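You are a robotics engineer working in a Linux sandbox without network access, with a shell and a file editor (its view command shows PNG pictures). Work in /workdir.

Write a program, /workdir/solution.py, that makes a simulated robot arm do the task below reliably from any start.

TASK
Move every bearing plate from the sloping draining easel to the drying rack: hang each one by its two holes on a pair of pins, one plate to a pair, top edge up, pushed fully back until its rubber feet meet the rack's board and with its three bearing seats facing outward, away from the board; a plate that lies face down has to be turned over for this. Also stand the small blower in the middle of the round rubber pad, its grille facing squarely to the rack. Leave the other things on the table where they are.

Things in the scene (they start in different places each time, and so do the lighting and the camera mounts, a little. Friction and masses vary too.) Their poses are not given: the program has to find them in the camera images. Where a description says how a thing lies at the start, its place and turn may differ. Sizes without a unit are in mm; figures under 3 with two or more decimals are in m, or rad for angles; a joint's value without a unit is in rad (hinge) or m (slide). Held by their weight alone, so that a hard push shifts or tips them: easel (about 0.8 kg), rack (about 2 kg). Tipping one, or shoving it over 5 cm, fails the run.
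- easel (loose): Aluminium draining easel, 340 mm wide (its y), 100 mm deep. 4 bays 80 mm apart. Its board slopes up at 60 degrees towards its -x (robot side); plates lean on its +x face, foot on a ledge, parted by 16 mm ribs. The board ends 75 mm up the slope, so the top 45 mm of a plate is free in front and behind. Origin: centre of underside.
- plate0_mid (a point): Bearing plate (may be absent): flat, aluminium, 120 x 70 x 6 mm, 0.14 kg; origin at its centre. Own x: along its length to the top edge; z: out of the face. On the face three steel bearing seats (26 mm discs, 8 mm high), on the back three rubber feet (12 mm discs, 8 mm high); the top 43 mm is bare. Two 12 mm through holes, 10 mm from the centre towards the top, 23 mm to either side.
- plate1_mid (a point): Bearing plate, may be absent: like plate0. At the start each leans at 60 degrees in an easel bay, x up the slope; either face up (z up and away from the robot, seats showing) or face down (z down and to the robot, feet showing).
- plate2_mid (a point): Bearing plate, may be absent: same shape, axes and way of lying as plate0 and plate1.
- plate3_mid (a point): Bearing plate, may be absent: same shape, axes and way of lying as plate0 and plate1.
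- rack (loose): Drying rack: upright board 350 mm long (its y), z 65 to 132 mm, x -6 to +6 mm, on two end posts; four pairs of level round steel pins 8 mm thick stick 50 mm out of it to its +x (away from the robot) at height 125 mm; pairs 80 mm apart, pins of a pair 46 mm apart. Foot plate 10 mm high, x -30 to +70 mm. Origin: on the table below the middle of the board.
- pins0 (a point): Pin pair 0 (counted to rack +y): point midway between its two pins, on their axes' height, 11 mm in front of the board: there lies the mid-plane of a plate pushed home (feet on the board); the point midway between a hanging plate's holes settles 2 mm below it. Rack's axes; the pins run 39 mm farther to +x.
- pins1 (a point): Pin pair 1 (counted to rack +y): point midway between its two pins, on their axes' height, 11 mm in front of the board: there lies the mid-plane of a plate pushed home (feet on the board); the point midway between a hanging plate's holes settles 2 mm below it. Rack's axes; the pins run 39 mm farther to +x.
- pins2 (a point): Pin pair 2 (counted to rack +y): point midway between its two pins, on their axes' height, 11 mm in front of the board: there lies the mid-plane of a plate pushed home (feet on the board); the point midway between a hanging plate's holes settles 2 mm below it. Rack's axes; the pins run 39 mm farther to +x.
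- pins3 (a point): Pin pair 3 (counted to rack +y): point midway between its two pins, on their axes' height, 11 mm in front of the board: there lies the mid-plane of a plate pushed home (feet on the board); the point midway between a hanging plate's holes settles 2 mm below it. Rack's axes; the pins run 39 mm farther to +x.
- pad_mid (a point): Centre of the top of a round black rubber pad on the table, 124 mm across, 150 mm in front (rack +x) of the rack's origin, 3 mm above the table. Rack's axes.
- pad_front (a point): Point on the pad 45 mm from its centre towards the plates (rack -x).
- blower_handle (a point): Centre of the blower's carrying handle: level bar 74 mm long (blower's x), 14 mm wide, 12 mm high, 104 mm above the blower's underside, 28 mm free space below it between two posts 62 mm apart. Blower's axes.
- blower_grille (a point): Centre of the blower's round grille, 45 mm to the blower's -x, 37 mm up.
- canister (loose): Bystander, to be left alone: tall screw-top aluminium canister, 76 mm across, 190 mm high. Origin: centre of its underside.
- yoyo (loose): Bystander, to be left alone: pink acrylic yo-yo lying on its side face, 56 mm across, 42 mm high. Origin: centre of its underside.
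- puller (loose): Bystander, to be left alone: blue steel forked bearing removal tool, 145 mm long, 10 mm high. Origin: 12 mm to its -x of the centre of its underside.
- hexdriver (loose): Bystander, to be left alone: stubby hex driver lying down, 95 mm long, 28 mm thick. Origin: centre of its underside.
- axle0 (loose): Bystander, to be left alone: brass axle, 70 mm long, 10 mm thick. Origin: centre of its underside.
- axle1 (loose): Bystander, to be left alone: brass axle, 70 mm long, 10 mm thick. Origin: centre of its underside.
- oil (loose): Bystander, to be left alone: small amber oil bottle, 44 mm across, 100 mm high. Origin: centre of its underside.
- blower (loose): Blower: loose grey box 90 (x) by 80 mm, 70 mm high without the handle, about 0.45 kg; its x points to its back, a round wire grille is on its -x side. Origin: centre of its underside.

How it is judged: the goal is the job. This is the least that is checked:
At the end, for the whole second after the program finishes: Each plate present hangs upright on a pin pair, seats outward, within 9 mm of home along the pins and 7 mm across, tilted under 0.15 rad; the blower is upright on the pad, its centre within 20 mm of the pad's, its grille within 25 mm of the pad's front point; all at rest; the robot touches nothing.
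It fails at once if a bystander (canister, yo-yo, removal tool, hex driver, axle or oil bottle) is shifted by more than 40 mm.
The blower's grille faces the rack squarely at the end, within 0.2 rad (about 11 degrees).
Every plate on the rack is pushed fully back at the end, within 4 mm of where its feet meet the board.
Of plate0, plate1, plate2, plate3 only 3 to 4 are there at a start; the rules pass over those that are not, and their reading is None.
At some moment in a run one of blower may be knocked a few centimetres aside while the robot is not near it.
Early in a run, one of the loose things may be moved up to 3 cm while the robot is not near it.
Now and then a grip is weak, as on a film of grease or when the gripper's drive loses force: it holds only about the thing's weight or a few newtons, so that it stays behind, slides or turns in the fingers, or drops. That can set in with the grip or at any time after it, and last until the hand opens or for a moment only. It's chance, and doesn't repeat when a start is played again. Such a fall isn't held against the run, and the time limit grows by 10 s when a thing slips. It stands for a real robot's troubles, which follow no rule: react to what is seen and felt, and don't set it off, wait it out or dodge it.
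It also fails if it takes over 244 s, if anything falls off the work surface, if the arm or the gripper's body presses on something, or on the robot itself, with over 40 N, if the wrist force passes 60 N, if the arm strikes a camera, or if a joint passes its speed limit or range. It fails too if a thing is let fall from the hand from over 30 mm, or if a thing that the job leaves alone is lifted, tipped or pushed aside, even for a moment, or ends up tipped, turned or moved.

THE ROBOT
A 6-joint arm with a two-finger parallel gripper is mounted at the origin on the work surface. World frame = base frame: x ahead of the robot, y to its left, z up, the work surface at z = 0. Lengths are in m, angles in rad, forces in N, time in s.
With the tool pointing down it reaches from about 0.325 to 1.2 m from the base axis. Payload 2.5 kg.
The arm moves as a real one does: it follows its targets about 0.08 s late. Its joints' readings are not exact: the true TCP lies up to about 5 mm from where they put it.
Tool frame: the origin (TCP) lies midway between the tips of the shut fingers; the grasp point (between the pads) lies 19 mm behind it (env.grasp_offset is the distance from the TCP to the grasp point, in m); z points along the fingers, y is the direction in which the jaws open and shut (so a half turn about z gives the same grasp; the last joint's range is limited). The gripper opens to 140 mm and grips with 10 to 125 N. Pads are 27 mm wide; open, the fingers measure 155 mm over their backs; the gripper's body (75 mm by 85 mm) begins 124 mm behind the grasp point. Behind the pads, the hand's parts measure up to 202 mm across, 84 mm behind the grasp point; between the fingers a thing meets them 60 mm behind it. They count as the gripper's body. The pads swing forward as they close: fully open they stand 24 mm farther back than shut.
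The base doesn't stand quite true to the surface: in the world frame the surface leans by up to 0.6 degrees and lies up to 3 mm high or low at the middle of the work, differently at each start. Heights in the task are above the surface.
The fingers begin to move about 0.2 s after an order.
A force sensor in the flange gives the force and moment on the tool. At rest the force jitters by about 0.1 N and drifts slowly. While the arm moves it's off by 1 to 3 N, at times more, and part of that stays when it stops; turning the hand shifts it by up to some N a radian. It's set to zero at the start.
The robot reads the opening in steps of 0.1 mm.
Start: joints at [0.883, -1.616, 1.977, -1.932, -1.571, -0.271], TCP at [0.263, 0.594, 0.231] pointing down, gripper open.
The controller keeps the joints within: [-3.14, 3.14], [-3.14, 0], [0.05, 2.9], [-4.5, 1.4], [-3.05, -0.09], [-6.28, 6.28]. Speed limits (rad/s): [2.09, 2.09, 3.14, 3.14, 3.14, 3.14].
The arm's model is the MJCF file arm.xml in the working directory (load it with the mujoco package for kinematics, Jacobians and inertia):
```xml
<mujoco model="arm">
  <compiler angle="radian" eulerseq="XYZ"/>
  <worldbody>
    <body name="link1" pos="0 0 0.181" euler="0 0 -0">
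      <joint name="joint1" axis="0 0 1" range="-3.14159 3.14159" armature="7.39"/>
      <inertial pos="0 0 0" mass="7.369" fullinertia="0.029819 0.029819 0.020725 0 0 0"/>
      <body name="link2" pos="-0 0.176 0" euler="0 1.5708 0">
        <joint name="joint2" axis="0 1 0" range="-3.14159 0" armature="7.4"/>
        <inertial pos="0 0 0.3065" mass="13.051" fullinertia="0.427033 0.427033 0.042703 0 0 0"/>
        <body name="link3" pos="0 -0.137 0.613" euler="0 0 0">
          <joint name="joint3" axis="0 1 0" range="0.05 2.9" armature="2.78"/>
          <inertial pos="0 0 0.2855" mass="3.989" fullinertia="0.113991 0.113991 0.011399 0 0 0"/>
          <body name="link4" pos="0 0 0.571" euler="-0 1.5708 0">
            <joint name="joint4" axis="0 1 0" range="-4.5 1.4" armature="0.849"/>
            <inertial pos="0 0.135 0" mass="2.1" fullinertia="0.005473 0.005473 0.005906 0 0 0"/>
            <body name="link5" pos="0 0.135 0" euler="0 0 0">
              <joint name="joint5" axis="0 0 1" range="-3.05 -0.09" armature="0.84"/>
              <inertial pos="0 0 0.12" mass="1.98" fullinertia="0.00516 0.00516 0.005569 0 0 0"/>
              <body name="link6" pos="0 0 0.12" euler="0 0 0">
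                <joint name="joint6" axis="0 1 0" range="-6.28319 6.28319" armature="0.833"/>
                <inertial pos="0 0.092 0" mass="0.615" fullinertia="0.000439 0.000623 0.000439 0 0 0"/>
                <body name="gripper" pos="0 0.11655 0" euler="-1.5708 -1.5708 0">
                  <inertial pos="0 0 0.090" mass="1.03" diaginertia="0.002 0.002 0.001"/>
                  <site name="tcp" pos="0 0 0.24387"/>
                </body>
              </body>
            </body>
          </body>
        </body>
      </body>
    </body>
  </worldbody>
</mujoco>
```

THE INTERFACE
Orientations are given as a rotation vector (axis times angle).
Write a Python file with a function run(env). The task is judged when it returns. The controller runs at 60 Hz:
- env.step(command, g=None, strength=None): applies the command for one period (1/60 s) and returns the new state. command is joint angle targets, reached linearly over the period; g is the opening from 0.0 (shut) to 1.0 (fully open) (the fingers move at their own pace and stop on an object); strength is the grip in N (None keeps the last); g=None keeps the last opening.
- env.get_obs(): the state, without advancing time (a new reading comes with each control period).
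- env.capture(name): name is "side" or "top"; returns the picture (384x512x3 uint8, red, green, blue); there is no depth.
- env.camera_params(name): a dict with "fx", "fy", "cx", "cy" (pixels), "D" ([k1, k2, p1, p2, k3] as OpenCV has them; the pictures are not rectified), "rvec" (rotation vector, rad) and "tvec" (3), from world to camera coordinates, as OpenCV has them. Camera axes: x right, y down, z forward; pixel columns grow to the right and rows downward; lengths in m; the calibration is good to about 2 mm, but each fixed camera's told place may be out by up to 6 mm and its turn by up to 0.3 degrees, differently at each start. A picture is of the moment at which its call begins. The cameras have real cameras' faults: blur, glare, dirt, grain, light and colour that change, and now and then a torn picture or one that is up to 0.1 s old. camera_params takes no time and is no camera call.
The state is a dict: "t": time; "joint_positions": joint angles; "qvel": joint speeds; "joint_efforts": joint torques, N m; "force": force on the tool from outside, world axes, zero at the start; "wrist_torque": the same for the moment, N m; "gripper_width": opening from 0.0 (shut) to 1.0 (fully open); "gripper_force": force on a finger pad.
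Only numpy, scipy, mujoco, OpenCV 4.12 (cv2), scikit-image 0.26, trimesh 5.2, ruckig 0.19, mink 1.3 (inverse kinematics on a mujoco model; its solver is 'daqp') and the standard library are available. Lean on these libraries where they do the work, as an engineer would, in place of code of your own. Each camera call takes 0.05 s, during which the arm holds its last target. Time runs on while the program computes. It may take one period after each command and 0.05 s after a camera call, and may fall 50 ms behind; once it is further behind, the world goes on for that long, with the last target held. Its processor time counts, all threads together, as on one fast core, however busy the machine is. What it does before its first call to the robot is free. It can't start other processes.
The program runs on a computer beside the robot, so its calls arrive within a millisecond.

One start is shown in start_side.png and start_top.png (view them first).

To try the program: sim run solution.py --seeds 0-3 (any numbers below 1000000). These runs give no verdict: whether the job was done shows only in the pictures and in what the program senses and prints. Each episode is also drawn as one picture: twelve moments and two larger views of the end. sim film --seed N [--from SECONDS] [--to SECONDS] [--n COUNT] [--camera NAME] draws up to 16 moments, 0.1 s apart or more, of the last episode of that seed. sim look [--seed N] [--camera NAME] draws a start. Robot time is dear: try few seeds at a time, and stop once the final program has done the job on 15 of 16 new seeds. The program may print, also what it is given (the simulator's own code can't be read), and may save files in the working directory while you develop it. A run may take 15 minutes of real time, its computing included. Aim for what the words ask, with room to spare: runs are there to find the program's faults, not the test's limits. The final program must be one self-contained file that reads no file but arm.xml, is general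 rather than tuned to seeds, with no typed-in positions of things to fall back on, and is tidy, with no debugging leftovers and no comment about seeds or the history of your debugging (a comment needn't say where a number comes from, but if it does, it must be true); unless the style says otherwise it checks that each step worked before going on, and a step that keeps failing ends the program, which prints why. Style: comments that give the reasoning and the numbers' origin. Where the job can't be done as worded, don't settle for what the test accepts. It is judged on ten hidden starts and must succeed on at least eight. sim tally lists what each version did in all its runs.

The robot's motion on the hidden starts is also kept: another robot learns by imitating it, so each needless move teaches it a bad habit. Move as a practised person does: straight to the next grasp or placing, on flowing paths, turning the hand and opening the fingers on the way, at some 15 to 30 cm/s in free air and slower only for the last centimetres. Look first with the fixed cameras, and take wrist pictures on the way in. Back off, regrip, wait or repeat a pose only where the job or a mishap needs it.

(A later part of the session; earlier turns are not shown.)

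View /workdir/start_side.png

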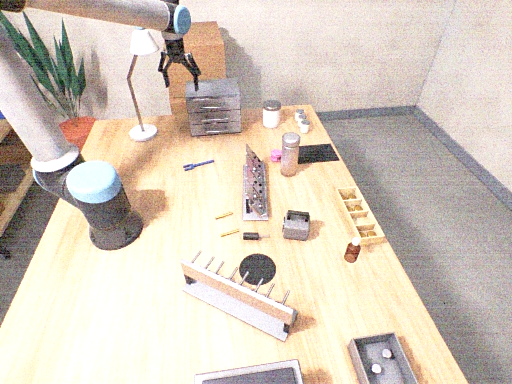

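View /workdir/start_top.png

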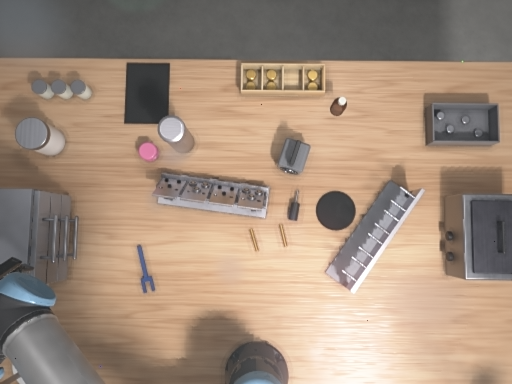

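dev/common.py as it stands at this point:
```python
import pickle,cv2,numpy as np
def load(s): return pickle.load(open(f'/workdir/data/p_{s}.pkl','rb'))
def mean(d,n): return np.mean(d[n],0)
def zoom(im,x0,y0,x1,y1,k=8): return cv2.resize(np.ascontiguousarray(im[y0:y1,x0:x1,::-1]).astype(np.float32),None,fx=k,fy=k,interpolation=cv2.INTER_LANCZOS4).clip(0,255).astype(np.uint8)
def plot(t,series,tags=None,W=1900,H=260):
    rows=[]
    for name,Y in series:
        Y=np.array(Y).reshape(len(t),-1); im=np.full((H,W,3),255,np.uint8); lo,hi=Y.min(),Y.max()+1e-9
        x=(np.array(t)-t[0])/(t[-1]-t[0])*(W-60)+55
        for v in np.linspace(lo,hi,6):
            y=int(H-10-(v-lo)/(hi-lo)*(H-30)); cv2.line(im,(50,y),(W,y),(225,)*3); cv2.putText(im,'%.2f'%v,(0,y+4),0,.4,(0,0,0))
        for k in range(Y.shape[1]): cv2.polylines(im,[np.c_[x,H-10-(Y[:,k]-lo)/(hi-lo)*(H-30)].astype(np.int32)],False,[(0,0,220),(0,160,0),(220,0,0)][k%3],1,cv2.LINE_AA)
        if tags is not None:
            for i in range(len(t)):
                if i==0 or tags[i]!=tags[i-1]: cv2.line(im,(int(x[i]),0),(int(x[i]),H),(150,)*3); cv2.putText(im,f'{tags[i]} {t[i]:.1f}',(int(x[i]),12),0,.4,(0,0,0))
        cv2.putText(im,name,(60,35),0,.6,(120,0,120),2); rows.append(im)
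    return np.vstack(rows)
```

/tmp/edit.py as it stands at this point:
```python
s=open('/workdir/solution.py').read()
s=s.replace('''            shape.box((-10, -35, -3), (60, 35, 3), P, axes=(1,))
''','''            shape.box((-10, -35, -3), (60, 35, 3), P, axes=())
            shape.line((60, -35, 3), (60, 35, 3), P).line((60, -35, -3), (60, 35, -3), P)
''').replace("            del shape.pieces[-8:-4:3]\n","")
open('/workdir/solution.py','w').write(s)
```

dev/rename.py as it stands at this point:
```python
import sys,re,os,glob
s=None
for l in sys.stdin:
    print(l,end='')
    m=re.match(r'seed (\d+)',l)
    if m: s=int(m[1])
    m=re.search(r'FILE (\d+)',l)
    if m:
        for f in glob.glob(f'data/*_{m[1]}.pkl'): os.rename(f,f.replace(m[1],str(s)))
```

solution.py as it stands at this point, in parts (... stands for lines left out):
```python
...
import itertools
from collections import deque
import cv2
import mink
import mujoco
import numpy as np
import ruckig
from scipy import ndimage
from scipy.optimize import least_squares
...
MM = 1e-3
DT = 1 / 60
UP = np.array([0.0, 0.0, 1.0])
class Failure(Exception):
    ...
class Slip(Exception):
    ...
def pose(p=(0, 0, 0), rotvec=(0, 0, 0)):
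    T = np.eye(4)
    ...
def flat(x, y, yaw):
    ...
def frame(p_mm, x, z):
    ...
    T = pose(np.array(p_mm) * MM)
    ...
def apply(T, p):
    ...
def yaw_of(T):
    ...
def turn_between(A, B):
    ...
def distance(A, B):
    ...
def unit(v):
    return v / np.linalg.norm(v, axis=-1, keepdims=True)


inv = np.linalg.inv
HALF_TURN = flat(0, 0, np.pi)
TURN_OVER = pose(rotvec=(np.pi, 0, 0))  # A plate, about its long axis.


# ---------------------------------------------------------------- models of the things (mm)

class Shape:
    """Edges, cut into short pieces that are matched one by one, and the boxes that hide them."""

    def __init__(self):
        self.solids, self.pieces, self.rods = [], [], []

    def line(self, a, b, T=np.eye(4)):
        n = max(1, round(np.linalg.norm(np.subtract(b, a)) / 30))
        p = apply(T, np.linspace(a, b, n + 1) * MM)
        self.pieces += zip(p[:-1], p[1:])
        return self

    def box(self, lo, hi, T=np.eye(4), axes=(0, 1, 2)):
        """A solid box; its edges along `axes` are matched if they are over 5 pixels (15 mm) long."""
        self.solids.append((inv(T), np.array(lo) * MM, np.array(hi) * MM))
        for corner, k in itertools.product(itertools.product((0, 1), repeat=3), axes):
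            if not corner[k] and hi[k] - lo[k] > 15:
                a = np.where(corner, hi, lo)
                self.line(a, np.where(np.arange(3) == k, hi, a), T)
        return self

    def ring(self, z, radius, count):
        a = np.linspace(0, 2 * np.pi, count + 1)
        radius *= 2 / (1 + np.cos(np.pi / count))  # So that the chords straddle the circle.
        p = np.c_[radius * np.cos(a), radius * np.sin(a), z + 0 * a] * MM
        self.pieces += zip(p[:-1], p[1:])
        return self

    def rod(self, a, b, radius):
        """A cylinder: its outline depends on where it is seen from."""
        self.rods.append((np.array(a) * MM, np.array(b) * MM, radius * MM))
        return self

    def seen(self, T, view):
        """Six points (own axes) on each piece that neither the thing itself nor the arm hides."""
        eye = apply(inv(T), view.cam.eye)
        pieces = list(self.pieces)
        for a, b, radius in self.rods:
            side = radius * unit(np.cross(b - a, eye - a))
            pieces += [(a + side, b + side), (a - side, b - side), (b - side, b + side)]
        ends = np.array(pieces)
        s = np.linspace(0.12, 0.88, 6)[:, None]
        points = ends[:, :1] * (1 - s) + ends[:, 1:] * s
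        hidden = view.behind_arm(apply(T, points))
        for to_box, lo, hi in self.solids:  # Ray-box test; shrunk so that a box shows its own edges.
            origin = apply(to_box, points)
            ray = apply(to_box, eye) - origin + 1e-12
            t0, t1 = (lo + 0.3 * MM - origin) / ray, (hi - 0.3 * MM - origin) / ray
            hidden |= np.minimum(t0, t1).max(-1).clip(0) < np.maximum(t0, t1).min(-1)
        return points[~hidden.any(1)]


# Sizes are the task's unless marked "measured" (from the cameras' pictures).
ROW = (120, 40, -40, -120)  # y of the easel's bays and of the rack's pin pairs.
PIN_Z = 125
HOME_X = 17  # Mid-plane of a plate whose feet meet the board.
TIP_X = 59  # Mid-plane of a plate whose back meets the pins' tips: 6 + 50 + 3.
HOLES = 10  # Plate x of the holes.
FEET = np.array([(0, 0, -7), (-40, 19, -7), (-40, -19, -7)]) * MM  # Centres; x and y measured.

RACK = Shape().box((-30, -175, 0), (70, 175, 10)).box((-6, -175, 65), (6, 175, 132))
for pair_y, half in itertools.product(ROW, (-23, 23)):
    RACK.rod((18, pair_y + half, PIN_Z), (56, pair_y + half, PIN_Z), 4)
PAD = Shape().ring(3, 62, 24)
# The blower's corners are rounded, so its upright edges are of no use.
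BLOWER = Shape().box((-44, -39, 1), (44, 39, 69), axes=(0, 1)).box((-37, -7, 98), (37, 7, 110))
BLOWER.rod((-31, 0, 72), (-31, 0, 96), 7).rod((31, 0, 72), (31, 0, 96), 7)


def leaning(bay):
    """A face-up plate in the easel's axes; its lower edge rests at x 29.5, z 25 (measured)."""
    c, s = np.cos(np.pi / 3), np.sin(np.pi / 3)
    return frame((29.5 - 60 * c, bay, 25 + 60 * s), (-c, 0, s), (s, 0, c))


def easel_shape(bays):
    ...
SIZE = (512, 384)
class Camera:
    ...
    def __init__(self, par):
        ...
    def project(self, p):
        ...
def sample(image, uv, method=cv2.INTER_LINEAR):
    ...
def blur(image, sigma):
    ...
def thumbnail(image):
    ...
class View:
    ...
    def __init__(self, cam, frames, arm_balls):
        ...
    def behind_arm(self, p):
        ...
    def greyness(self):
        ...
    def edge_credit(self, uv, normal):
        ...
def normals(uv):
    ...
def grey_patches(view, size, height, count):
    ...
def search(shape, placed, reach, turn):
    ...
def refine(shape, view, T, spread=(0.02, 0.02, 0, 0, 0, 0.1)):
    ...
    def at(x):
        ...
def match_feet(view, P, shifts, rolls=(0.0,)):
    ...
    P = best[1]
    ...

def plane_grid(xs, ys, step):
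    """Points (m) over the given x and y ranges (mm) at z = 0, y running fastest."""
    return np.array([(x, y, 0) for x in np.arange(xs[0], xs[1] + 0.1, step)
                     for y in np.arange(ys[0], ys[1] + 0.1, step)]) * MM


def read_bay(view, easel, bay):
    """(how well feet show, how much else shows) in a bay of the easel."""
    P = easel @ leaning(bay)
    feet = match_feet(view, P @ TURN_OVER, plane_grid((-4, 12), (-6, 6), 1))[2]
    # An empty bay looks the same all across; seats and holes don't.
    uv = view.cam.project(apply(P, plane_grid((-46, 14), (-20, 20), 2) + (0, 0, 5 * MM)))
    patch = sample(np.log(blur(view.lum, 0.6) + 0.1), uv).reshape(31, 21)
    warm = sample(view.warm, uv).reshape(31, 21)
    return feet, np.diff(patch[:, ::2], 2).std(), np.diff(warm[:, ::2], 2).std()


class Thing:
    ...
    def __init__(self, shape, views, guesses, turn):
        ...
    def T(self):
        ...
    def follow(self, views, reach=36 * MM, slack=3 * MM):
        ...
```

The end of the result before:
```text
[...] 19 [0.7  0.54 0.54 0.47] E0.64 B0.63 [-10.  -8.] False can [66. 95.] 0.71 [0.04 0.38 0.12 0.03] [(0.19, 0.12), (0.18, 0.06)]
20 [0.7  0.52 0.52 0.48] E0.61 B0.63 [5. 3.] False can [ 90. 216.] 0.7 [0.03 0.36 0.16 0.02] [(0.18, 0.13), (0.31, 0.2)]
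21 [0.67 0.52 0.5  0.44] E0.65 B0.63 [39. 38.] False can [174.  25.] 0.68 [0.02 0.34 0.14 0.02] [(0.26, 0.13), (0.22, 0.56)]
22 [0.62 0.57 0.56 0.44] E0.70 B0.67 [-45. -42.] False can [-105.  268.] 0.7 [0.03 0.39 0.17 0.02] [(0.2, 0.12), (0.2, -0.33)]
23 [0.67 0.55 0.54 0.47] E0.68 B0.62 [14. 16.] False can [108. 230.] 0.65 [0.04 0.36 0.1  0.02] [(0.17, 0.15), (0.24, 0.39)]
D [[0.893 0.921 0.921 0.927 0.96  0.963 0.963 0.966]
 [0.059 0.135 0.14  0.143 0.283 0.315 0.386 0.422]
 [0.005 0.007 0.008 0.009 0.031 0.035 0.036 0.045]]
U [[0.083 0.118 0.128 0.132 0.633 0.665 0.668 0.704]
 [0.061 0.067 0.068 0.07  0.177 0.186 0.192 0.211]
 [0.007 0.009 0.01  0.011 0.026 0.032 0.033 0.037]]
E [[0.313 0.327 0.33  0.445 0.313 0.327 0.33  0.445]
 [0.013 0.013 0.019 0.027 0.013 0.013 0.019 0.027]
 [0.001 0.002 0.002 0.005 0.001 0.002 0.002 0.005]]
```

```bash
cd /workdir/dev; cat > t11.py <<'E'
import sys; sys.path.insert(0,'/workdir')
from solution import *
from common import *
res=pickle.load(open('/tmp/fit2.pkl','rb'))
np.set_printoptions(linewidth=200,suppress=True)
for s in range(24):
    d=load(s);V={n:View(Camera(d['par'][n]),d[n][:3],np.zeros((0,4))) for n in('top','side')}
    B=Thing(BLOWER,V,[g@h for g in grey_patches(V['top'],(.09,.08),.06,8) if min(distance(g,T) for T in res[s]['top'])>.14 for h in(np.eye(4),flat(0,0,np.pi/2))],.3)
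    o=[]
    for k in range(4):
      for n in V:
        v=V[n];T=B.seen[n]@flat(0,0,k*np.pi/2);w=[47,42][k%2]
        F=T@frame((-w,0,37),(0,0,1),(-1,0,0)); f=unit(v.cam.eye-F[:3,3])@F[:3,2]
        if f>(.03 if n=='top' else .15):
            p=sample(np.log(v.lum+.1),v.cam.project(apply(F,plane_grid((-20,20),(-24,24),4)))).reshape(11,13)
            o.append(f"{'G+..'[[0,2,1,3][k]]}{n[0]} f{f:.2f} {np.abs(np.diff(p,2)).mean():.3f}")
    print(s,' | '.join(o))
E
OMP_NUM_THREADS=1 python t11.py
```

```text
0 Gt f0.11 0.061 | .t f0.09 0.010 | .s f0.74 0.009
1 Gt f0.08 0.166 | .t f0.07 0.031 | .s f0.71 0.012
2 Gt f0.11 0.184 | Gs f0.53 0.266 | .s f0.40 0.009 | .t f0.11 0.025
3 Gt f0.16 0.243 | .t f0.08 0.027 | .s f0.73 0.059
4 Gt f0.15 0.144 | Gs f0.52 0.222 | .s f0.48 0.057
5 Gt f0.18 0.252 | .s f0.69 0.013
6 Gt f0.15 0.143 | Gs f0.28 0.190 | .s f0.67 0.097
7 Gt f0.17 0.181 | .t f0.10 0.034 | .s f0.70 0.009
8 Gt f0.16 0.183 | .t f0.06 0.048 | .s f0.71 0.006
9 Gt f0.11 0.127 | Gs f0.34 0.200 | .s f0.52 0.012 | .t f0.09 0.032
10 Gt f0.07 0.105 | .s f0.68 0.006
11 Gt f0.13 0.092 | .s f0.61 0.010
12 Gt f0.12 0.186 | Gs f0.44 0.219 | .s f0.47 0.017 | .t f0.10 0.063
13 Gt f0.14 0.137 | Gs f0.44 0.212 | .s f0.54 0.012
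14 Gt f0.10 0.131 | Gs f0.38 0.154 | .s f0.58 0.020
15 Gt f0.13 0.134 | Gs f0.28 0.083 | .s f0.62 0.016
16 Gt f0.08 0.189 | Gs f0.34 0.294 | .s f0.56 0.016 | .t f0.04 0.060
17 Gt f0.08 0.117 | Gs f0.50 0.245 | .s f0.47 0.045 | .t f0.04 0.026
18 Gt f0.16 0.221 | Gs f0.65 0.157 | .s f0.30 0.056 | .t f0.09 0.030
19 Gt f0.12 0.175 | .t f0.11 0.021 | .s f0.75 0.005
20 Gt f0.13 0.204 | Gs f0.20 0.163 | .s f0.67 0.008
21 Gt f0.12 0.255 | Gs f0.56 0.211 | .s f0.44 0.047
22 Gt f0.11 0.150 | .t f0.06 0.023 | .s f0.61 0.007 | +s f0.25 0.066
23 Gt f0.15 0.158 | Gs f0.38 0.186 | .s f0.54 0.015 | .t f0.06 0.056
```

```bash
cd /workdir; cat > /tmp/edit.py <<'E'
s=open('/workdir/solution.py').read()
i=s.index('def read_bay'); s=s[:i]
a=s.index('RACK = Shape()'); b=s.index('PAD = Shape()')
s=s[:a]+s[b:]
s=s.replace('''def leaning(bay):''','''def rack_shape(pairs):
    shape = Shape().box((-30, -175, 0), (70, 175, 10)).box((-6, -175, 65), (6, 175, 132))
    for y, half in itertools.product(pairs, (-23, 23)):
        shape.rod((18, y + half, PIN_Z), (56, y + half, PIN_Z), 4)
    return shape


def hanging(x, y, z):
    """An upright plate, seats outward, in the rack's axes, with the middle of its holes at x, y, z."""
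    return frame((x, y, z - HOLES), (0, 0, 1), (1, 0, 0))


def leaning(bay):''')
s+='''def read_easel(view, easel):
    """{bay: lies face down} for the bays that hold a plate.

    The limits lie between values measured on start pictures: feet correlate over 0.89 and seats
    under 0.71; a plate's relief is over 0.059 and an empty bay's under 0.03.
    """
    plates = {}
    for bay in ROW:
        P = easel @ leaning(bay)
        face_down = match_feet(view, P @ TURN_OVER, plane_grid((-4, 12), (-6, 6), 1))[2] > 0.8
        if face_down or relief(view, P @ pose((-16 * MM, 0, 5 * MM)), 28, 20) > 0.035:
            plates[bay] = face_down
    return plates


def relief(view, T, half_x, half_y):
    """How unevenly bright a patch is along its y. Shading and edges that run along y add nothing."""
    points = plane_grid((-half_x, half_x), (-half_y, half_y), 4).reshape(half_x // 2 + 1, -1, 3)
    return np.abs(np.diff(np.log(sample(view.lum, view.cam.project(apply(T, points))) + 0.1), 2)).mean()


def grille_is_behind(views, blower):
    """Whether the blower's fit is back to front. Measured relief: grille 0.06 to 0.3, plain face about 0.03."""
    votes = 0.0
    for (name, view), sign in itertools.product(views.items(), (1, -1)):
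        end = blower.seen[name] @ frame((-47 * sign, 0, 37), (0, 0, 1), (-sign, 0, 0))
        # From above, a face is only ever seen at a grazing angle; from the side that would blur it with its edges.
        if unit(view.cam.eye - end[:3, 3]) @ end[:3, 2] > (0.03 if name == "top" else 0.25):
            votes += sign * np.clip(relief(view, end, 20, 24) - 0.06, -0.03, 0.1)
    return votes < -0.015


class Thing:
    """A thing on the table, with its pose as each camera sees it.

    The cameras' calibrations were seen to disagree by up to 17 mm, so each has a pose of its own,
    and `T`, the pose that the arm goes by, is their mean.
    """

    def __init__(self, shape, views, guesses, turn):
        self.shape, self.score, self.seen = shape, 0.0, {}
        for guess in guesses:
            top_score, (top,) = search(shape, [(views["top"], guess)], 15 * MM, turn)
            side_score, (side,) = search(shape, [(views["side"], top)], 18 * MM, 0.02)
            if (top_score + side_score) / 2 > self.score:
                self.score, self.seen = (top_score + side_score) / 2, {"top": top, "side": side}
        self.seen = {name: refine(shape, views[name], T) for name, T in self.seen.items()}

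    @property
    def T(self):
        both = self.seen["top"] + self.seen["side"]
        return flat(*both[:2, 3] / 2, yaw_of(both))

    def seems_moved(self, views, reach):
        """A check quick enough to be made on the move: does the outline fit badly, or better elsewhere?"""
        placed = [(view, self.seen[name]) for name, view in views.items()]
        here = search(self.shape, placed, 0, 0)[0]
        return here < 0.7 * self.score or search(self.shape, placed, reach, 0)[0] > 1.08 * here

    def follow(self, views, reach, turn):
        """Search both views round the last pose and take up the best one; gives its score."""
        score, poses = search(self.shape, [(views[name], T) for name, T in self.seen.items()], reach, turn)
        # A camera that the arm keeps from a good view goes by the other's fit.
        clear = {name: len(self.shape.seen(T, views[name])) for name, T in zip(self.seen, poses)}
        fits = {name: refine(self.shape, views[name], T) for name, T in zip(self.seen, poses)}
        best = max(clear, key=clear.get)
        motion = fits[best] @ inv(self.seen[best])
        self.seen = {name: fits[name] if clear[name] > 0.6 * clear[best] else motion @ T
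                     for name, T in self.seen.items()}
        return score


# ---------------------------------------------------------------- the arm

STROKE = 0.14
JOINT_STEP = 0.85 * np.array([2.09, 2.09, 3.14, 3.14, 3.14, 3.14]) * DT  # 85 % of the speed limits.
FAST, NEAR, CREEP = 0.29, 0.12, 0.015  # m/s. Contact at CREEP was measured to peak near 5 N.


def progress(length, angle, speed):
    """A jerk-limited run from 0 to 1, one value a period, within `speed`, 1 m/s^2, 1.5 rad/s and 4 rad/s^2."""
    length, angle = max(length, 1e-3), max(angle, 1e-3)
    accel = min(1.0 / length, 4.0 / angle)
    goal, run_ = ruckig.InputParameter(1), ruckig.Trajectory(1)
    goal.target_position, goal.max_velocity = [1.0], [min(speed / length, 1.5 / angle)]
    goal.max_acceleration, goal.max_jerk = [accel], [8 * accel]
    ruckig.Ruckig(1).calculate(goal, run_)
    return np.array([run_.at_time(t)[0][0] for t in np.arange(DT, run_.duration, DT)] + [1.0])


def flowing_path(start, legs):
    """Tool poses, one a period, along legs (goal, speed, blend).

    A leg sets off while the one before is slowing down, which rounds their corner within `blend`.
    """
    plan, last, first, blend_before = [], start, 0, 0
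    for goal, speed, blend in legs:
        shift, turn = goal[:3, 3] - last[:3, 3], turn_between(last, goal)
        s = progress(np.linalg.norm(shift), np.linalg.norm(turn), speed)
        if plan:
            _, s_before, shift_before, _ = plan[-1]
            first += len(s_before) - min(np.sum((1 - s_before) * np.linalg.norm(shift_before) < blend_before),
                                         np.sum(s * np.linalg.norm(shift) < blend_before),
                                         len(s_before) // 2, len(s) // 2, 27)  # 27 periods to stop from FAST.
        plan.append((first, s, shift, turn))
        last, blend_before = goal, blend
    for i in range(first + len(s)):
        T = start.copy()
        for begin, s, shift, turn in plan:
            if i >= begin:
                k = s[min(i - begin, len(s) - 1)]
                T[:3, 3] += k * shift
                T[:3, :3] = cv2.Rodrigues(k * turn)[0] @ T[:3, :3]
        yield T


class Arm:
    def __init__(self, env):
        self.env = env
        model = mujoco.MjModel.from_xml_path("arm.xml")
        self.commanded, self.measured = mink.Configuration(model), mink.Configuration(model)
        self.task = mink.FrameTask("tcp", "site", 1.0, 1.0)
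        self.limits = [mink.ConfigurationLimit(model)]
        self.obs = env.get_obs()
        self.commanded.update(self.obs["joint_positions"])
        self.target = self.before = self.start = self.tcp()
        self.forces = deque([self.obs["force"]], 12)
        self.held_width = None

    def tcp(self):
        self.measured.update(self.obs["joint_positions"])
        return self.measured.get_transform_frame_to_world("tcp", "site").as_matrix()

    def width(self):
        return self.obs["gripper_width"] * STROKE

    def force(self, periods):
        return np.mean(list(self.forces)[-periods:], 0)

    def balls(self):
        """The arm as balls (x, y, z, radius), for working out what it hides; radii judged from the pictures."""
        tcp, data = self.tcp(), self.measured.data
        shoulder, forearm, *wrist = (data.body(n).xpos for n in ("link2", "link3", "link4", "link5", "link6", "gripper"))
        elbow = shoulder + 0.613 * data.body("link2").xmat[2::3]
        chain = [shoulder, elbow, forearm, *wrist, apply(tcp, (0, 0, -0.12)), tcp[:3, 3]]
        radii = (0.07, 0.07, 0.06, 0.065, 0.065, 0.06, 0.06, 0.03)
        return np.array([(*p, r) for a, b, r in zip(chain, chain[1:], radii)
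                         for p in np.linspace(a, b, 2 + int(np.linalg.norm(b - a) / r))])

    def step(self, T=None, gap=None, strength=None):
        """One period. Raises Slip when the fingers have closed past a thing that they held."""
        self.before = self.target
        if T is not None:
            q = self.commanded.q
            self.task.set_target(mink.SE3.from_matrix(T))
            for _ in range(2):
                move = mink.solve_ik(self.commanded, [self.task], 1.0, "daqp", 1e-8, limits=self.limits)
                self.commanded.integrate_inplace(move, 1.0)
            move = self.commanded.q - q
            self.commanded.update(q + move / max(1.0, np.abs(move / JOINT_STEP).max()))
            self.target = T
        self.obs = self.env.step(self.commanded.q, None if gap is None else gap / STROKE, strength)
        self.forces.append(self.obs["force"])
        if self.held_width is not None and self.width() < 0.4 * self.held_width:
            self.held_width = None
            self.brake()
            raise Slip

    def hold(self, seconds, gap=None):
        for _ in range(round(seconds / DT)):
            self.step(gap=gap)

    def brake(self):
        """Run out of the present motion in 0.15 s."""
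        shift = self.target[:3, 3] - self.before[:3, 3]
        turn = self.target[:3, :3].T @ turn_between(self.before, self.target)
        for k in np.linspace(0.9, 0, 9):
            self.step(pose(k * shift) @ self.target @ pose(rotvec=k * turn))

    def move(self, *legs, gap=None, alarm=None):
        """Follow the legs; False if stopped by `alarm`, which is asked once, 7 cm before the goal.

        Meeting something with 20 N, far above the sensor's error in motion, also stops the arm.
        """
        rest = self.force(3)
        for T in flowing_path(self.target, legs):
            self.step(T, gap)
            if np.linalg.norm(self.force(2) - rest) > 20:
                self.step(self.tcp())
                print("the hand met something in its way")
                return False
            if alarm and distance(T, legs[-1][0]) < 0.07:
                if alarm():
                    self.brake()
                    return False
                alarm = None
        return True

    def feel(self, direction, far, limit=1.8, speed=lambda gone: CREEP, give_way=False):
        """Go along `direction` until resisted by `limit` N; gives the tool's pose then, or None.

        The sensor's error changes with every quick move, so its zero is taken in the first 0.15 s,
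        at creeping speed. With `give_way` the hand yields to side forces.
        """
        gone, v, zero = 0.0, CREEP / 2, None
        for count in itertools.count():
            if count == 9:
                zero = self.force(5)
            load = self.force(2) - (self.force(9) if zero is None else zero)
            resistance = -load @ direction
            if resistance > limit + 40 * max(v - CREEP, 0) + (1.5 if zero is None else 0):
                # The target leads the arm by 0.08 s: call it back, or the arm would press on.
                here = self.tcp()
                self.step(pose(direction * ((here - self.target)[:3, 3] @ direction)) @ self.target)
                return here
            if gone >= far:
                return None
            v += np.clip((CREEP if zero is None else speed(gone)) - v, -0.3 * DT, 0.3 * DT)
            shift = direction * v * DT
            if give_way and zero is not None:
                across = load + resistance * direction
                # Contacts are about 10 N/mm stiff; 0.015 mm a period and newton stays stable despite the lag.
                shift = shift + unit(across + 1e-9) * np.clip(np.linalg.norm(across) - 1.2, 0, 5) * 0.015 * MM
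            gone += v * DT
            self.step(pose(shift) @ self.target)

    def grasp(self, thickness, strength):
        """Close on a thing, letting it centre the hand rather than be shoved. Tells whether it is held."""
        self.hold(2 * DT)
        gap, zero = self.width(), None
        for count in range(70):
            gap = max(gap - 0.1 * DT, 0) if gap > thickness else 0.0  # 0.1 m/s, under half the fingers' own pace.
            if count == 12:  # The arm has settled and the fingers are only just starting.
                zero = self.force(5)
            jaw = self.target[:3, 1]
            push = 0.0 if zero is None else (self.force(2) - zero) @ jaw
            give = np.sign(push) * np.clip(abs(push) - 1.0, 0, 4) * 0.08 * MM
            self.step(pose(jaw * give) @ self.target, gap, strength)
            if gap == 0 and self.width() < thickness + 3 * MM and self.obs["gripper_force"] > 0.5 * strength and not give:
                break
        self.hold(3 * DT)
        # The opening was seen to read about 2 mm less than the thing's thickness.
        if 0.3 * thickness < self.width() < thickness + 4 * MM:
            self.held_width = self.width()
        return self.held_width is not None

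    def release(self, gap):
        self.held_width = None
        for _ in range(60):
            self.step(gap=gap)
            if self.width() > gap - 6 * MM:
                return
        raise Failure("the fingers do not open")

    def easier_grasp(self, grasp, later_turn):
        """`grasp` or its half-turned twin: the nearer one, unless the last joint would run out of range."""
        def cost(T):
            turn = turn_between(self.target, T)
            last_joint = self.commanded.q[5] - turn[2] - later_turn  # With the tool down it turns against the yaw.
            return np.linalg.norm(turn) + 10 * max(abs(last_joint) - 5.0, 0)
        return min(grasp, grasp @ HALF_TURN, key=cost)


# ---------------------------------------------------------------- the job

class Aim:
    """Kalman filter (mm, rack's axes) for where the held plate's holes really are.

    State: their offset from where the joint readings put them (x, y, z), and the side camera's
    bias in the picture's upward direction. The camera fixes the offset across its line of sight;
    a touch fixes it along one axis. The holes leave 2 mm of play round the pins.
    """

    def __init__(self):
        self.state, self.cov = np.zeros(4), np.diag([4.0, 4.0, 4.0, 0.5]) ** 2

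    @property
    def offset(self):
        return self.state[:3]

    def spread(self, axis):
        return np.sqrt(self.cov[axis, axis])

    def doubt(self, x, y, z):
        self.cov += np.diag([x, y, z, 0]) ** 2

    def surprise(self, row, value, noise):
        return abs(value - row @ self.state) / np.sqrt(row @ self.cov @ row + noise ** 2)

    def observe(self, row, value, noise):
        gain = self.cov @ row / (row @ self.cov @ row + noise ** 2)
        self.state = self.state + gain * (value - row @ self.state)
        self.cov = self.cov - np.outer(gain, row @ self.cov)

    def touched(self, axis, offset):
        self.observe(np.eye(4)[axis], offset, 0.15)

    def sighted(self, sight, offset):
        across = unit(np.cross(sight, UP))
        upward = np.cross(across, sight)
        row = np.append(upward, 1)
        if self.surprise(row, upward @ offset, 0.35) > 3.5:
            print("the plate has slid in the fingers")
            self.doubt(0, 10, 20)
        self.observe(np.append(across, 0), across @ offset, 0.35)
        self.observe(row, upward @ offset, 0.35)


PINCH = frame((36, 0, 0), (0, -1, 0), (-1, 0, 0))  # Fingertips 24 mm down a plate's bare 43 mm.
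HANDLE = frame((0, 0, 89), (1, 0, 0), (0, 0, -1))  # Fingertips 9 mm below the handle, 19 mm above the box.
GAP = 36 * MM  # Clears a plate or the handle by over 10 mm a side and keeps the knuckles narrow.
SIGHT = (90, 148)  # x, z of the holes from where the side camera sees all three feet past the pins.
TRIES = 4


class Job:
    def __init__(self, env):
        self.env, self.arm = env, Arm(env)
        self.cams = {name: Camera(env.camera_params(name)) for name in ("top", "side")}
        self.free_pairs = list(ROW)  # In this order no hung plate stands between the side camera and the next.
        self.aim, self.grip = Aim(), None

    def look(self, names=("top", "side"), frames=3):
        shots = {name: [self.env.capture(name) for _ in range(frames)] for name in names}
        balls = self.arm.balls()
        return {name: View(self.cams[name], shots[name], balls) for name in names}

    def survey(self):
        views = self.look()
        # Easel and rack are the two long grey patches; the rack is the one with pins and a pad in front.
        patches = grey_patches(views["top"], (0.1, 0.35), 0.02, 3)
        racks = [Thing(rack_shape(ROW), views, [T @ half @ flat(-0.015, 0, 0)], 0.06)
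                 for T in patches for half in (np.eye(4), HALF_TURN)]
        pairs = [(rack, Thing(PAD, views, [rack.seen["top"] @ flat(0.15, 0, 0)], 0)) for rack in racks]
        self.rack, self.pad = max(pairs, key=lambda pair: pair[0].score + pair[1].score)
        self.easel = Thing(easel_shape(ROW), views, [T for T in patches if distance(T, self.rack.T) > 0.1], 0.06)
        self.blower = Thing(BLOWER, views, [
            T @ quarter for T in grey_patches(views["top"], (0.09, 0.08), 0.06, 10)
            if min(clearance(T, self.rack.T), clearance(T, self.easel.T)) > 0.02
            for quarter in (np.eye(4), flat(0, 0, np.pi / 2))], 0.3)
        # True fits were seen to score over 0.52, even in glare.
        for name, thing in (("rack", self.rack), ("easel", self.easel), ("blower", self.blower)):
            if thing.score < 0.45:
                raise Failure(f"the {name} is not to be seen")
        if grille_is_behind(views, self.blower):
            self.blower.seen = {name: T @ HALF_TURN for name, T in self.blower.seen.items()}
        self.plates = read_easel(views["top"], self.easel.seen["top"])
        if len(self.plates) < 3:  # There are at least three: let the fingers find out.
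            self.plates = {bay: self.plates.get(bay, False) for bay in ROW}

    def approach(self, thing, camera, legs, gap=None, reach=36 * MM):
        """Follow `legs()`, checking on the way in that the thing still lies where it was seen."""
        def alarm():
            return thing.seems_moved(self.look([camera], 1), 36 * MM)

        if self.arm.move(*legs(), gap=gap, alarm=alarm):
            return
        thing.follow(self.look(), reach, 0.3)
        print("looked again on the way in")
        if not self.arm.move(*legs()[-2:], gap=gap):
            raise Failure("the way is blocked")

    # ------------------------------------------------------------ plates

    def above(self, height):
        """A leg that lifts the hand straight up to `height` before it travels."""
        rise = max(height - self.arm.target[2, 3], 0)
        return [(pose(UP * rise) @ self.arm.target, FAST, 0.04)] if rise > 5 * MM else []

    def pick_plate(self, bay, face_down):
        def plate():
            return self.easel.T @ leaning(bay) @ (TURN_OVER if face_down else np.eye(4))

        hung = self.rack.T @ hanging(0, 0, 0)
        self.grip = inv(self.arm.easier_grasp(plate() @ PINCH, turn_between(plate(), hung)[2])) @ plate()

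        def legs():
            grasp = plate() @ inv(self.grip)
            return self.above(0.25) + [(grasp @ pose((0, 0, -0.1)), FAST, 0.04), (grasp, NEAR, 0)]

        self.easel.shape = easel_shape(self.plates)
        self.approach(self.easel, "top", legs, GAP)
        return self.arm.grasp(6 * MM, 60)

    def tool_for(self, x, y, z):
        """The tool pose that brings the held plate's holes to x, y, z (mm, rack's axes)."""
        return self.rack.T @ hanging(*(np.array([x, y, z]) - self.aim.offset)) @ inv(self.grip)

    def holes(self, tool):
        """Where the joint readings put the held plate's holes (mm, rack's axes)."""
        return apply(inv(self.rack.T) @ tool @ self.grip, (HOLES * MM, 0, 0)) / MM

    def carry_plate(self, pair):
        # Up and off the board, until the lower edge is above the other plates and the 190 mm canister.
        lift = pose(0.18 * UP) @ self.arm.target @ pose((0, 0, -0.02))
        self.rack.shape = rack_shape(self.free_pairs)
        self.approach(self.rack, "side", lambda: [
            (lift, 0.22, 0.06), (self.tool_for(SIGHT[0] + 15, pair, 245), FAST, 0.05),
            (self.tool_for(SIGHT[0], pair, SIGHT[1]), 0.18, 0)])

    def sight_plate(self):
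        """Measure the held plate against the pins in one picture, so that the camera's errors cancel.

        Gives how far (mm) the plate is from where it was thought to be, or None if no feet show.
        """
        self.arm.hold(0.15)  # The arm's lag, and pictures may be 0.1 s old.
        view = self.look(["side"])["side"]
        rack = refine(self.rack.shape, view, self.rack.seen["side"], (0.02, 0.02, 0.005, 0.004, 0.004, 0.1))
        tool, before = self.arm.tcp(), self.aim.offset
        expected = rack @ pose(before * MM) @ inv(self.rack.T) @ tool @ self.grip
        found, spots, match = match_feet(view, expected, plane_grid((-16, 16), (-12, 12), 2))
        if match < 0.8:  # It may have slid or turned in the fingers.
            found, spots, match = match_feet(view, expected, plane_grid((-40, 24), (-40, 40), 2), np.arange(-0.8, 0.81, 0.1))
        if match < 0.75:
            return None

        def misfit(x):
            return (view.cam.project(apply(expected @ flat(*x), FEET)) - spots).ravel()

        step = inv(expected) @ found
        fit = least_squares(misfit, (*step[:2, 3], yaw_of(step))).x
        if abs(fit[2]) < 0.045:  # Within the feet's noise; the easel's ledge squares a plate better than that.
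            fit = (*least_squares(lambda x: misfit((*x, 0)), fit[:2]).x, 0)
        else:
            print("the plate has turned in the fingers")
            self.grip = self.grip @ flat(*fit)
            self.aim.doubt(0, 5, 5)
        seen = apply(inv(rack) @ expected @ flat(*fit), (HOLES * MM, 0, 0)) / MM
        self.aim.sighted(unit(seen - apply(inv(rack), view.cam.eye) / MM), seen - self.holes(tool))
        return np.linalg.norm(self.aim.offset - before) + 100 * abs(fit[2])

    def push_on(self, pair, aside=0.0):
        """Try to thread the plate and push it until its feet meet the board. Tells whether it is home."""
        inward = -self.rack.T[:3, 0]
        margin = 2.5 * self.aim.spread(0) + 2
        start = TIP_X + margin + 2.5  # 2.5 mm pass while the force's zero is taken.
        self.arm.move((self.tool_for(start, pair + aside, PIN_Z), NEAR, 0))

        def speed(gone):  # Creep wherever the pins' tips or the board may be met.
            return 0.045 if HOME_X + margin + 3 < start - gone / MM < TIP_X - margin else CREEP

        for _ in range(3):
            stop = self.arm.feel(inward, (start - HOME_X + margin + 4) * MM, speed=speed, give_way=True)
            if stop is None:
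                raise Failure("the plate met neither pins nor board")
            x = self.holes(stop)[0]
            start = x + self.aim.offset[0]
            if start < HOME_X + margin:
                self.aim.touched(0, HOME_X - x)
                return True
            if start > TIP_X - margin - 1:
                self.aim.doubt(0.5, 0, 0)
                self.aim.touched(0, TIP_X - x)
                break
            self.arm.move((pose(-inward * MM) @ self.arm.target, NEAR, 0))  # Rubbing on the pins: ease off, go on.
        self.arm.move((pose(inward * (self.holes(self.arm.target)[0] + self.aim.offset[0] - TIP_X - 3) * MM)
                       @ self.arm.target, 0.04, 0))
        return False

    def feel_height(self, pair):
        """Rest the plate's lower edge on the pins, 74 mm below its holes' height, to learn that height."""
        rest = PIN_Z + 4 + 70
        self.arm.move((self.tool_for(80, pair, PIN_Z + 20), NEAR, 0.01), (self.tool_for(80, pair, rest + 14), NEAR, 0.008),
                      (self.tool_for(44, pair, rest + 10), NEAR, 0))
        stop = self.arm.feel(-UP, 0.025)
        if stop is not None:
            self.aim.doubt(0, 0, 3)
            self.aim.touched(2, rest - self.holes(stop)[2])
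        self.arm.move((self.tool_for(44, pair, rest + 10), NEAR, 0.005), (self.tool_for(SIGHT[0], pair, rest + 6), NEAR, 0.015),
                      (self.tool_for(SIGHT[0], pair, SIGHT[1]), NEAR, 0))

    def hang_plate(self, pair):
        # Each plate lies a little differently in its bay, but the jaws always centre it in x.
        self.aim.doubt(0.3, 5, 0.8)
        for attempt in range(TRIES):
            change = self.sight_plate()
            if change is None:
                print("no feet in sight")
                self.arm.move((self.tool_for(SIGHT[0], pair, SIGHT[1]), NEAR, 0))
                continue
            unsure = self.aim.spread(0) > 1
            if self.push_on(pair):
                return
            # Meeting the tips has fixed x, and with it the height along the camera's line of sight.
            if unsure and self.push_on(pair):
                return
            if attempt and any(self.push_on(pair, aside) for aside in (2.5, -2.5, 5, -5)):
                return
            print("the holes missed the pins")
            self.feel_height(pair)
        raise Failure("the plate does not go on to the pins")

    def move_plates(self):
        while self.plates:
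            bay, face_down = next(iter(self.plates.items()))
            pair = self.free_pairs[0]
            if not self.pick_plate(bay, face_down):
                raise Failure("no plate")
            self.carry_plate(pair)
            self.hang_plate(pair)
            self.arm.release(GAP)
            del self.plates[bay]
            self.free_pairs.remove(pair)

    # ------------------------------------------------------------ blower

    def move_blower(self):
        views = self.look(frames=1)
        if self.blower.seems_moved(views, 0.09):
            print("the blower has moved")
            self.blower.follow(views, 0.09, 0.4)
        grip = inv(self.arm.easier_grasp(self.blower.T @ HANDLE, turn_between(self.blower.T, self.rack.T)[2])) @ self.blower.T

        def legs():
            grasp = self.blower.T @ inv(grip)
            return self.above(0.23) + [(pose(0.11 * UP) @ grasp, FAST, 0.04), (grasp, NEAR, 0)]

        self.approach(self.blower, "side", legs, GAP, 0.09)
        if not self.arm.grasp(14 * MM, 80):
            raise Failure("no handle")
        goal = flat(*self.pad.T[:2, 3], yaw_of(self.rack.T)) @ inv(grip)
        self.arm.move((pose(0.06 * UP) @ self.arm.target, NEAR, 0.02), (pose(0.06 * UP) @ goal, 0.22, 0.02),
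                      (pose(0.015 * UP) @ goal, NEAR, 0))
        self.arm.feel(-UP, 0.03, 3.0, lambda gone: 0.02)
        self.arm.release(GAP)
        self.arm.move((pose(0.12 * UP) @ self.arm.target, FAST, 0))
        self.look()


def clearance(T, long_thing):
    """Distance from T's origin to the footprint of the easel or the rack."""
    return np.linalg.norm((np.abs(apply(inv(long_thing), T[:3, 3])[:2]) - (0.06, 0.175)).clip(0))


def run(env):
    job = Job(env)
    try:
        job.survey()
        job.move_plates()
        job.move_blower()
    except Failure as failure:
        print("stopped:", failure)
'''
open('/workdir/solution.py','w').write(s)
E
python /tmp/edit.py
cat > dev/hook.py <<'E'

# ---- development wrapper
import pickle,time,traceback
PROBE=__PROBE__
LOG=dict(steps=[],pics=[],ev=[]);TAG=['']
def wrap(cls,name,show=True):
    if not hasattr(cls,name): return
    f=getattr(cls,name)
    def g(self,*a,**k):
        old=TAG[0];TAG[0]=name
        try:
            r=f(self,*a,**k)
        except Slip:
            print(f'{JOB.arm.obs["t"]:.1f} SLIP in {name}',JOB.arm.tcp()[:3,3].round(3)); raise
        finally: TAG[0]=old
        LOG['ev'].append(dict(name=name,t=JOB.arm.obs['t'],args=[x for x in a if np.isscalar(x)],r=r if np.isscalar(r) else None,tcp=JOB.arm.tcp(),grip=JOB.grip,aim=JOB.aim.state.copy(),rack=dict(JOB.rack.seen),R=JOB.rack.T,npic=len(LOG['pics']),free=list(JOB.free_pairs)))
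        if show: print(f'{JOB.arm.obs["t"]:.1f} {name}',[x for x in a if np.isscalar(x)],r if np.isscalar(r) else '', 'aim',JOB.aim.state.round(1),'w%.1f'%(JOB.arm.width()*1e3))
        return r
    setattr(cls,name,g)
for n in('survey','pick_plate','sight_plate','push_on','feel_height','move_blower','find_fallen','return_fallen'): wrap(Job,n)
for n in('carry_plate','hang_plate'): wrap(Job,n,False)
for n in('grasp','release'): wrap(Arm,n,False)
_step=Arm.step
def step(self,*a,**k):
    try:_step(self,*a,**k)
    finally: LOG['steps'].append((TAG[0],self.obs,self.target))
Arm.step=step
class Env:
    def __init__(s,e): s.e=e
    def __getattr__(s,n): return getattr(s.e,n)
    def capture(s,n):
        im=s.e.capture(n); LOG['pics'].append((TAG[0],n,im,JOB.arm.obs)); return im
_init=Job.__init__
def init(self,env):
    global JOB; JOB=self; _init(self,env)
Job.__init__=init
if PROBE:
    _hang=Job.hang_plate
    def hang(self,pair):
        _hang(self,pair); A=self.arm; TAG[0]='probe'
        X,Y,Z=self.rack.T[:3,:3].T; x=self.holes(A.tcp())[0]
        C=pose(X*.03)@A.target; A.move((C,.04,0))
        for d in(Z,Y,Z):
            pp=[]
            for s in(1,-1):
                A.hold(.15); p=A.feel(s*d,.006,1.3,lambda g:.004) if 0 else None
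                z=A.force(6)
                for i in range(100):
                    A.step(pose(s*d*.005*DT)@A.target)
                    if (z-A.force(2))@(s*d)>1.5: break
                pp.append((A.tcp()-C)[:3,3]@d); A.move((C,.02,0))
            C=pose(d*np.mean(pp))@C; A.move((C,.02,0))
        A.hold(.15); h=self.holes(A.tcp()); tr=np.array([HOME_X-x,pair-h[1],PIN_Z-h[2]])
        print('   TRUTH',tr.round(1),'range',round((pp[0]-pp[1])*1e3,1)); LOG['ev'].append(dict(name='truth',off=tr))
        A.feel(-X,.04)
    Job.hang_plate=hang
_run=run
def run(env):
    try: _run(Env(env))
    except BaseException: print(traceback.format_exc()[-900:])
    finally:
        LOG['par']={n:env.camera_params(n) for n in('top','side')}
        k=time.time_ns(); print('FILE',k); pickle.dump(LOG,open(f'data/r_{k}.pkl','wb'))
E
cat > dev/go.sh <<'E'
cd /workdir; (cat solution.py; sed "s/__PROBE__/${2:-0}/" dev/hook.py; [ -n "$3" ] && cat $3) > dev/x.py; sim run dev/x.py --seeds $1 | python dev/rename.py
E
time bash dev/go.sh 0-3 1
```

```text
seed 0: ran (91.63 s, 0.75 s of it while the program computed)
  peaks (forces smoothed over 0.04 s; joint_speed as a share of its limit): {'wrist_N': 6.92, 'joint_speed': 0.71}
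  printed:
    0.0 survey []  aim [0. 0. 0. 0.] w140.0
    4.1 pick_plate [120, np.True_] True aim [0. 0. 0. 0.] w3.5
    7.4 sight_plate [] 4.881686286510158 aim [2.5 3.1 2.8 0.1] w3.5
    10.6 push_on [120] True aim [1.9 2.8 3.5 0.1] w3.5
       TRUTH [2.1 3.5 4.3] range 4.0
    23.6 pick_plate [40, np.False_] True aim [1.9 2.8 3.5 0.1] w3.5
    26.8 sight_plate [] 11.030388777368852 aim [ 2.  -8.2  4.3  0.1] w3.5
    29.2 push_on [40] True aim [ 2.3 -8.1  4.1  0.1] w3.5
       TRUTH [ 2.6 -7.1  4.6] range 3.8
    41.8 pick_plate [-40, np.True_] True aim [ 2.3 -8.1  4.1  0.1] w3.5
    45.1 sight_plate [] 8.847218208287444 aim [2.5 0.6 5.4 0.1] w3.5
    47.5 push_on [-40] True aim [2.5 0.6 5.5 0.1] w3.5
       TRUTH [2.7 2.2 4.7] range 3.9
    60.0 pick_plate [-120, np.False_] True aim [2.5 0.6 5.5 0.1] w3.5
    63.3 sight_plate [] 6.096803916719737 aim [ 2.5 -5.5  5.1  0.1] w3.5
    64.7 push_on [-120] False aim [ 2.4 -5.5  5.1  0.1] w3.5
    the holes missed the pins
    68.2 feel_height [-120]  aim [ 2.4 -5.5  5.1  0.1] w3.5
    68.4 sight_plate [] 0.2584240600294949 aim [ 2.4 -5.2  5.1  0.5] w3.5
    69.8 push_on [-120] False aim [ 2.6 -5.2  5.1  0.5] w3.5
    70.6 push_on [-120, 2.5] False aim [ 2.5 -5.2  5.1  0.5] w3.5
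    72.5 push_on [-120, -2.5] True aim [ 2.6 -5.2  5.1  0.5] w3.5
       TRUTH [ 2.9 -2.9  4.9] range 4.0
    the blower has moved
    89.9 move_blower []  aim [ 2.6 -5.2  5.1  0.5] w36.0
    FILE 1799215808286793855
seed 1: ran (84.63 s, 0.82 s of it while the program computed)
  peaks (forces smoothed over 0.04 s; joint_speed as a share of its limit): {'wrist_N': 11.65, 'joint_speed': 0.59}
  printed:
    0.0 survey []  aim [0. 0. 0. 0.] w140.0
    3.5 pick_plate [120, np.False_] True aim [0. 0. 0. 0.] w3.4
    7.0 sight_plate [] 5.320073393708864 aim [ 3.3 -3.5  2.3  0. ] w3.4
    10.3 push_on [120] True aim [ 2.5 -4.   3.1  0.1] w3.4
       TRUTH [ 2.6 -3.1  3.6] range 3.6
    23.0 pick_plate [40, np.True_] True aim [ 2.5 -4.   3.1  0.1] w3.5
    26.7 sight_plate [] 6.1347598223363295 aim [2.7 1.7 5.2 0.1] w3.5
    29.1 push_on [40] True aim [3.5 2.1 4.5 0.1] w3.5
       TRUTH [3.8 3.5 4.2] range 3.9
    41.8 pick_plate [-40, np.False_] True aim [3.5 2.1 4.5 0.1] w3.4
    45.2 sight_plate [] 1.8661465511002557 aim [3.4 0.5 3.5 0.1] w3.4
    47.5 push_on [-40] True aim [2.4 0.2 4.4 0.1] w3.4
       TRUTH [2.3 1.2 4.8] range 3.7
    60.2 pick_plate [-120, np.True_] True aim [2.4 0.2 4.4 0.1] w3.4
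    63.9 sight_plate [] 4.809341293411492 aim [2.6 4.7 5.9 0.1] w3.4
    66.2 push_on [-120] True aim [2.2 4.7 6.3 0.1] w3.4
       TRUTH [2.3 4.3 5.5] range 3.7
    the blower has moved
    82.9 move_blower []  aim [2.2 4.7 6.3 0.1] w36.0
    FILE 1799215798926162388
seed 2: ran (99.25 s, 0.7 s of it while the program computed)
  peaks (forces smoothed over 0.04 s; joint_speed as a share of its limit): {'wrist_N': 15.2, 'joint_speed': 0.74}
  printed:
    0.0 survey []  aim [0. 0. 0. 0.] w140.0
    3.5 pick_plate [120, np.False_] True aim [0. 0. 0. 0.] w3.6
    7.6 sight_plate [] 14.348172191400547 aim [10.9 -7.3  5.8  0.1] w3.6
    9.1 push_on [120] False aim [  6.9 -10.2  11.2   0.3] w3.6
    11.1 push_on [120] True aim [  7.1 -10.1  11.    0.3] w3.6
       TRUTH [  7.5 -11.6  10.4] range 4.0
    24.7 pick_plate [40, np.True_] True aim [  7.1 -10.1  11.    0.3] w3.6
    28.7 sight_plate [] 9.939913361723145 aim [ 7.2 -0.2 12.1  0.3] w3.6
    30.2 push_on [40] False aim [ 8.1 -0.1 11.8  0.3] w3.6
    the holes missed the pins
    33.6 feel_height [40]  aim [ 8.1 -0.   9.8  0.4] w3.6
    33.8 sight_plate [] 0.3454557072915994 aim [8.1 0.3 9.8 0.7] w3.6
    36.0 push_on [40] True aim [8.  0.3 9.8 0.8] w3.6
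       TRUTH [8.  0.8 9.8] range 3.7
    49.5 pick_plate [-40, np.False_] True aim [8.  0.3 9.8 0.8] w3.5
    53.5 sight_plate [] 10.406942284457726 aim [  7.9 -10.1   9.2   0.7] w3.5
    55.8 push_on [-40] True aim [  6.9 -10.5   9.9   0.9] w3.5
       TRUTH [ 6.9 -9.8  9.4] range 4.2
    69.3 pick_plate [-120, np.True_] True aim [  6.9 -10.5   9.9   0.9] w3.5
    73.3 sight_plate [] 8.562073121619523 aim [ 6.9 -1.9 10.   0.9] w3.5
    74.7 push_on [-120] False aim [ 7.2 -1.9  9.9  0.9] w3.5
    the holes missed the pins
    78.2 feel_height [-120]  aim [ 7.2 -1.9  8.7  0.9] w3.5
    78.3 sight_plate [] 0.2126681913647036 aim [ 7.2 -1.7  8.7  1. ] w3.5
    80.6 push_on [-120] True aim [ 7.  -1.7  8.7  1.1] w3.5
       TRUTH [ 6.8 -0.4  8.8] range 3.5
    the blower has moved
    97.5 move_blower []  aim [ 7.  -1.7  8.7  1.1] w36.0
    FILE 1799215824717703273
seed 3: ran (89.79 s, 0.76 s of it while the program computed)
  peaks (forces smoothed over 0.04 s; joint_speed as a share of its limit): {'wrist_N': 16.77, 'joint_speed': 0.58}
  printed:
    0.0 survey []  aim [0. 0. 0. 0.] w140.0
    3.7 pick_plate [120, np.True_] True aim [0. 0. 0. 0.] w3.4
    7.3 sight_plate [] 10.612852636020326 aim [ 4.5 -9.3  2.4  0. ] w3.4
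    8.8 push_on [120] False aim [ -0.1 -11.8   6.8   0.1] w3.4
    10.7 push_on [120] True aim [  0.1 -11.7   6.6   0.1] w3.4
       TRUTH [  0.5 -11.7   6.6] range 4.3
    24.0 pick_plate [40, np.True_] True aim [  0.1 -11.7   6.6   0.1] w3.4
    27.6 sight_plate [] 1.2047464030823831 aim [  0.2 -12.1   7.7   0.2] w3.4
    29.1 push_on [40] False aim [  1.4 -11.9   7.4   0.1] w3.4
    the holes missed the pins
    32.5 feel_height [40]  aim [  1.4 -11.9   6.2   0.2] w3.4
    32.7 sight_plate [] 0.104745617570303 aim [  1.5 -11.8   6.2   0.6] w3.4
    35.0 push_on [40] True aim [  1.3 -11.8   6.2   0.6] w3.4
       TRUTH [  1.3 -10.5   6. ] range 4.3
    47.9 pick_plate [-40, np.False_] True aim [  1.3 -11.8   6.2   0.6] w3.4
    51.4 sight_plate [] 10.654259052154499 aim [ 1.3 -1.2  5.8  0.6] w3.4
    53.7 push_on [-40] True aim [ 0.7 -1.4  6.2  0.7] w3.4
       TRUTH [0.7 0.  5.4] range 4.2
    66.5 pick_plate [-120, np.False_] True aim [ 0.7 -1.4  6.2  0.7] w3.3
    the plate has turned in the fingers
    70.0 sight_plate [] 5.950982937823734 aim [ 0.7 -1.4  5.3  0.7] w3.3
    72.3 push_on [-120] True aim [ 0.6 -1.4  5.4  0.7] w3.3
       TRUTH [ 0.7 -1.6  5.3] range 2.2
    the blower has moved
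    88.0 move_blower []  aim [ 0.6 -1.4  5.4  0.7] w36.0
    FILE 1799215801040468468
seed 0 drawn, picture: /workdir/pics/film_33_0.png
seed 1 drawn, picture: /workdir/pics/film_33_1.png
seed 2 drawn, picture: /workdir/pics/film_33_2.png
seed 3 drawn, picture: /workdir/pics/film_33_3.png
4 run

real	4m6.276s
user	0m0.104s
sys	0m0.031s
```

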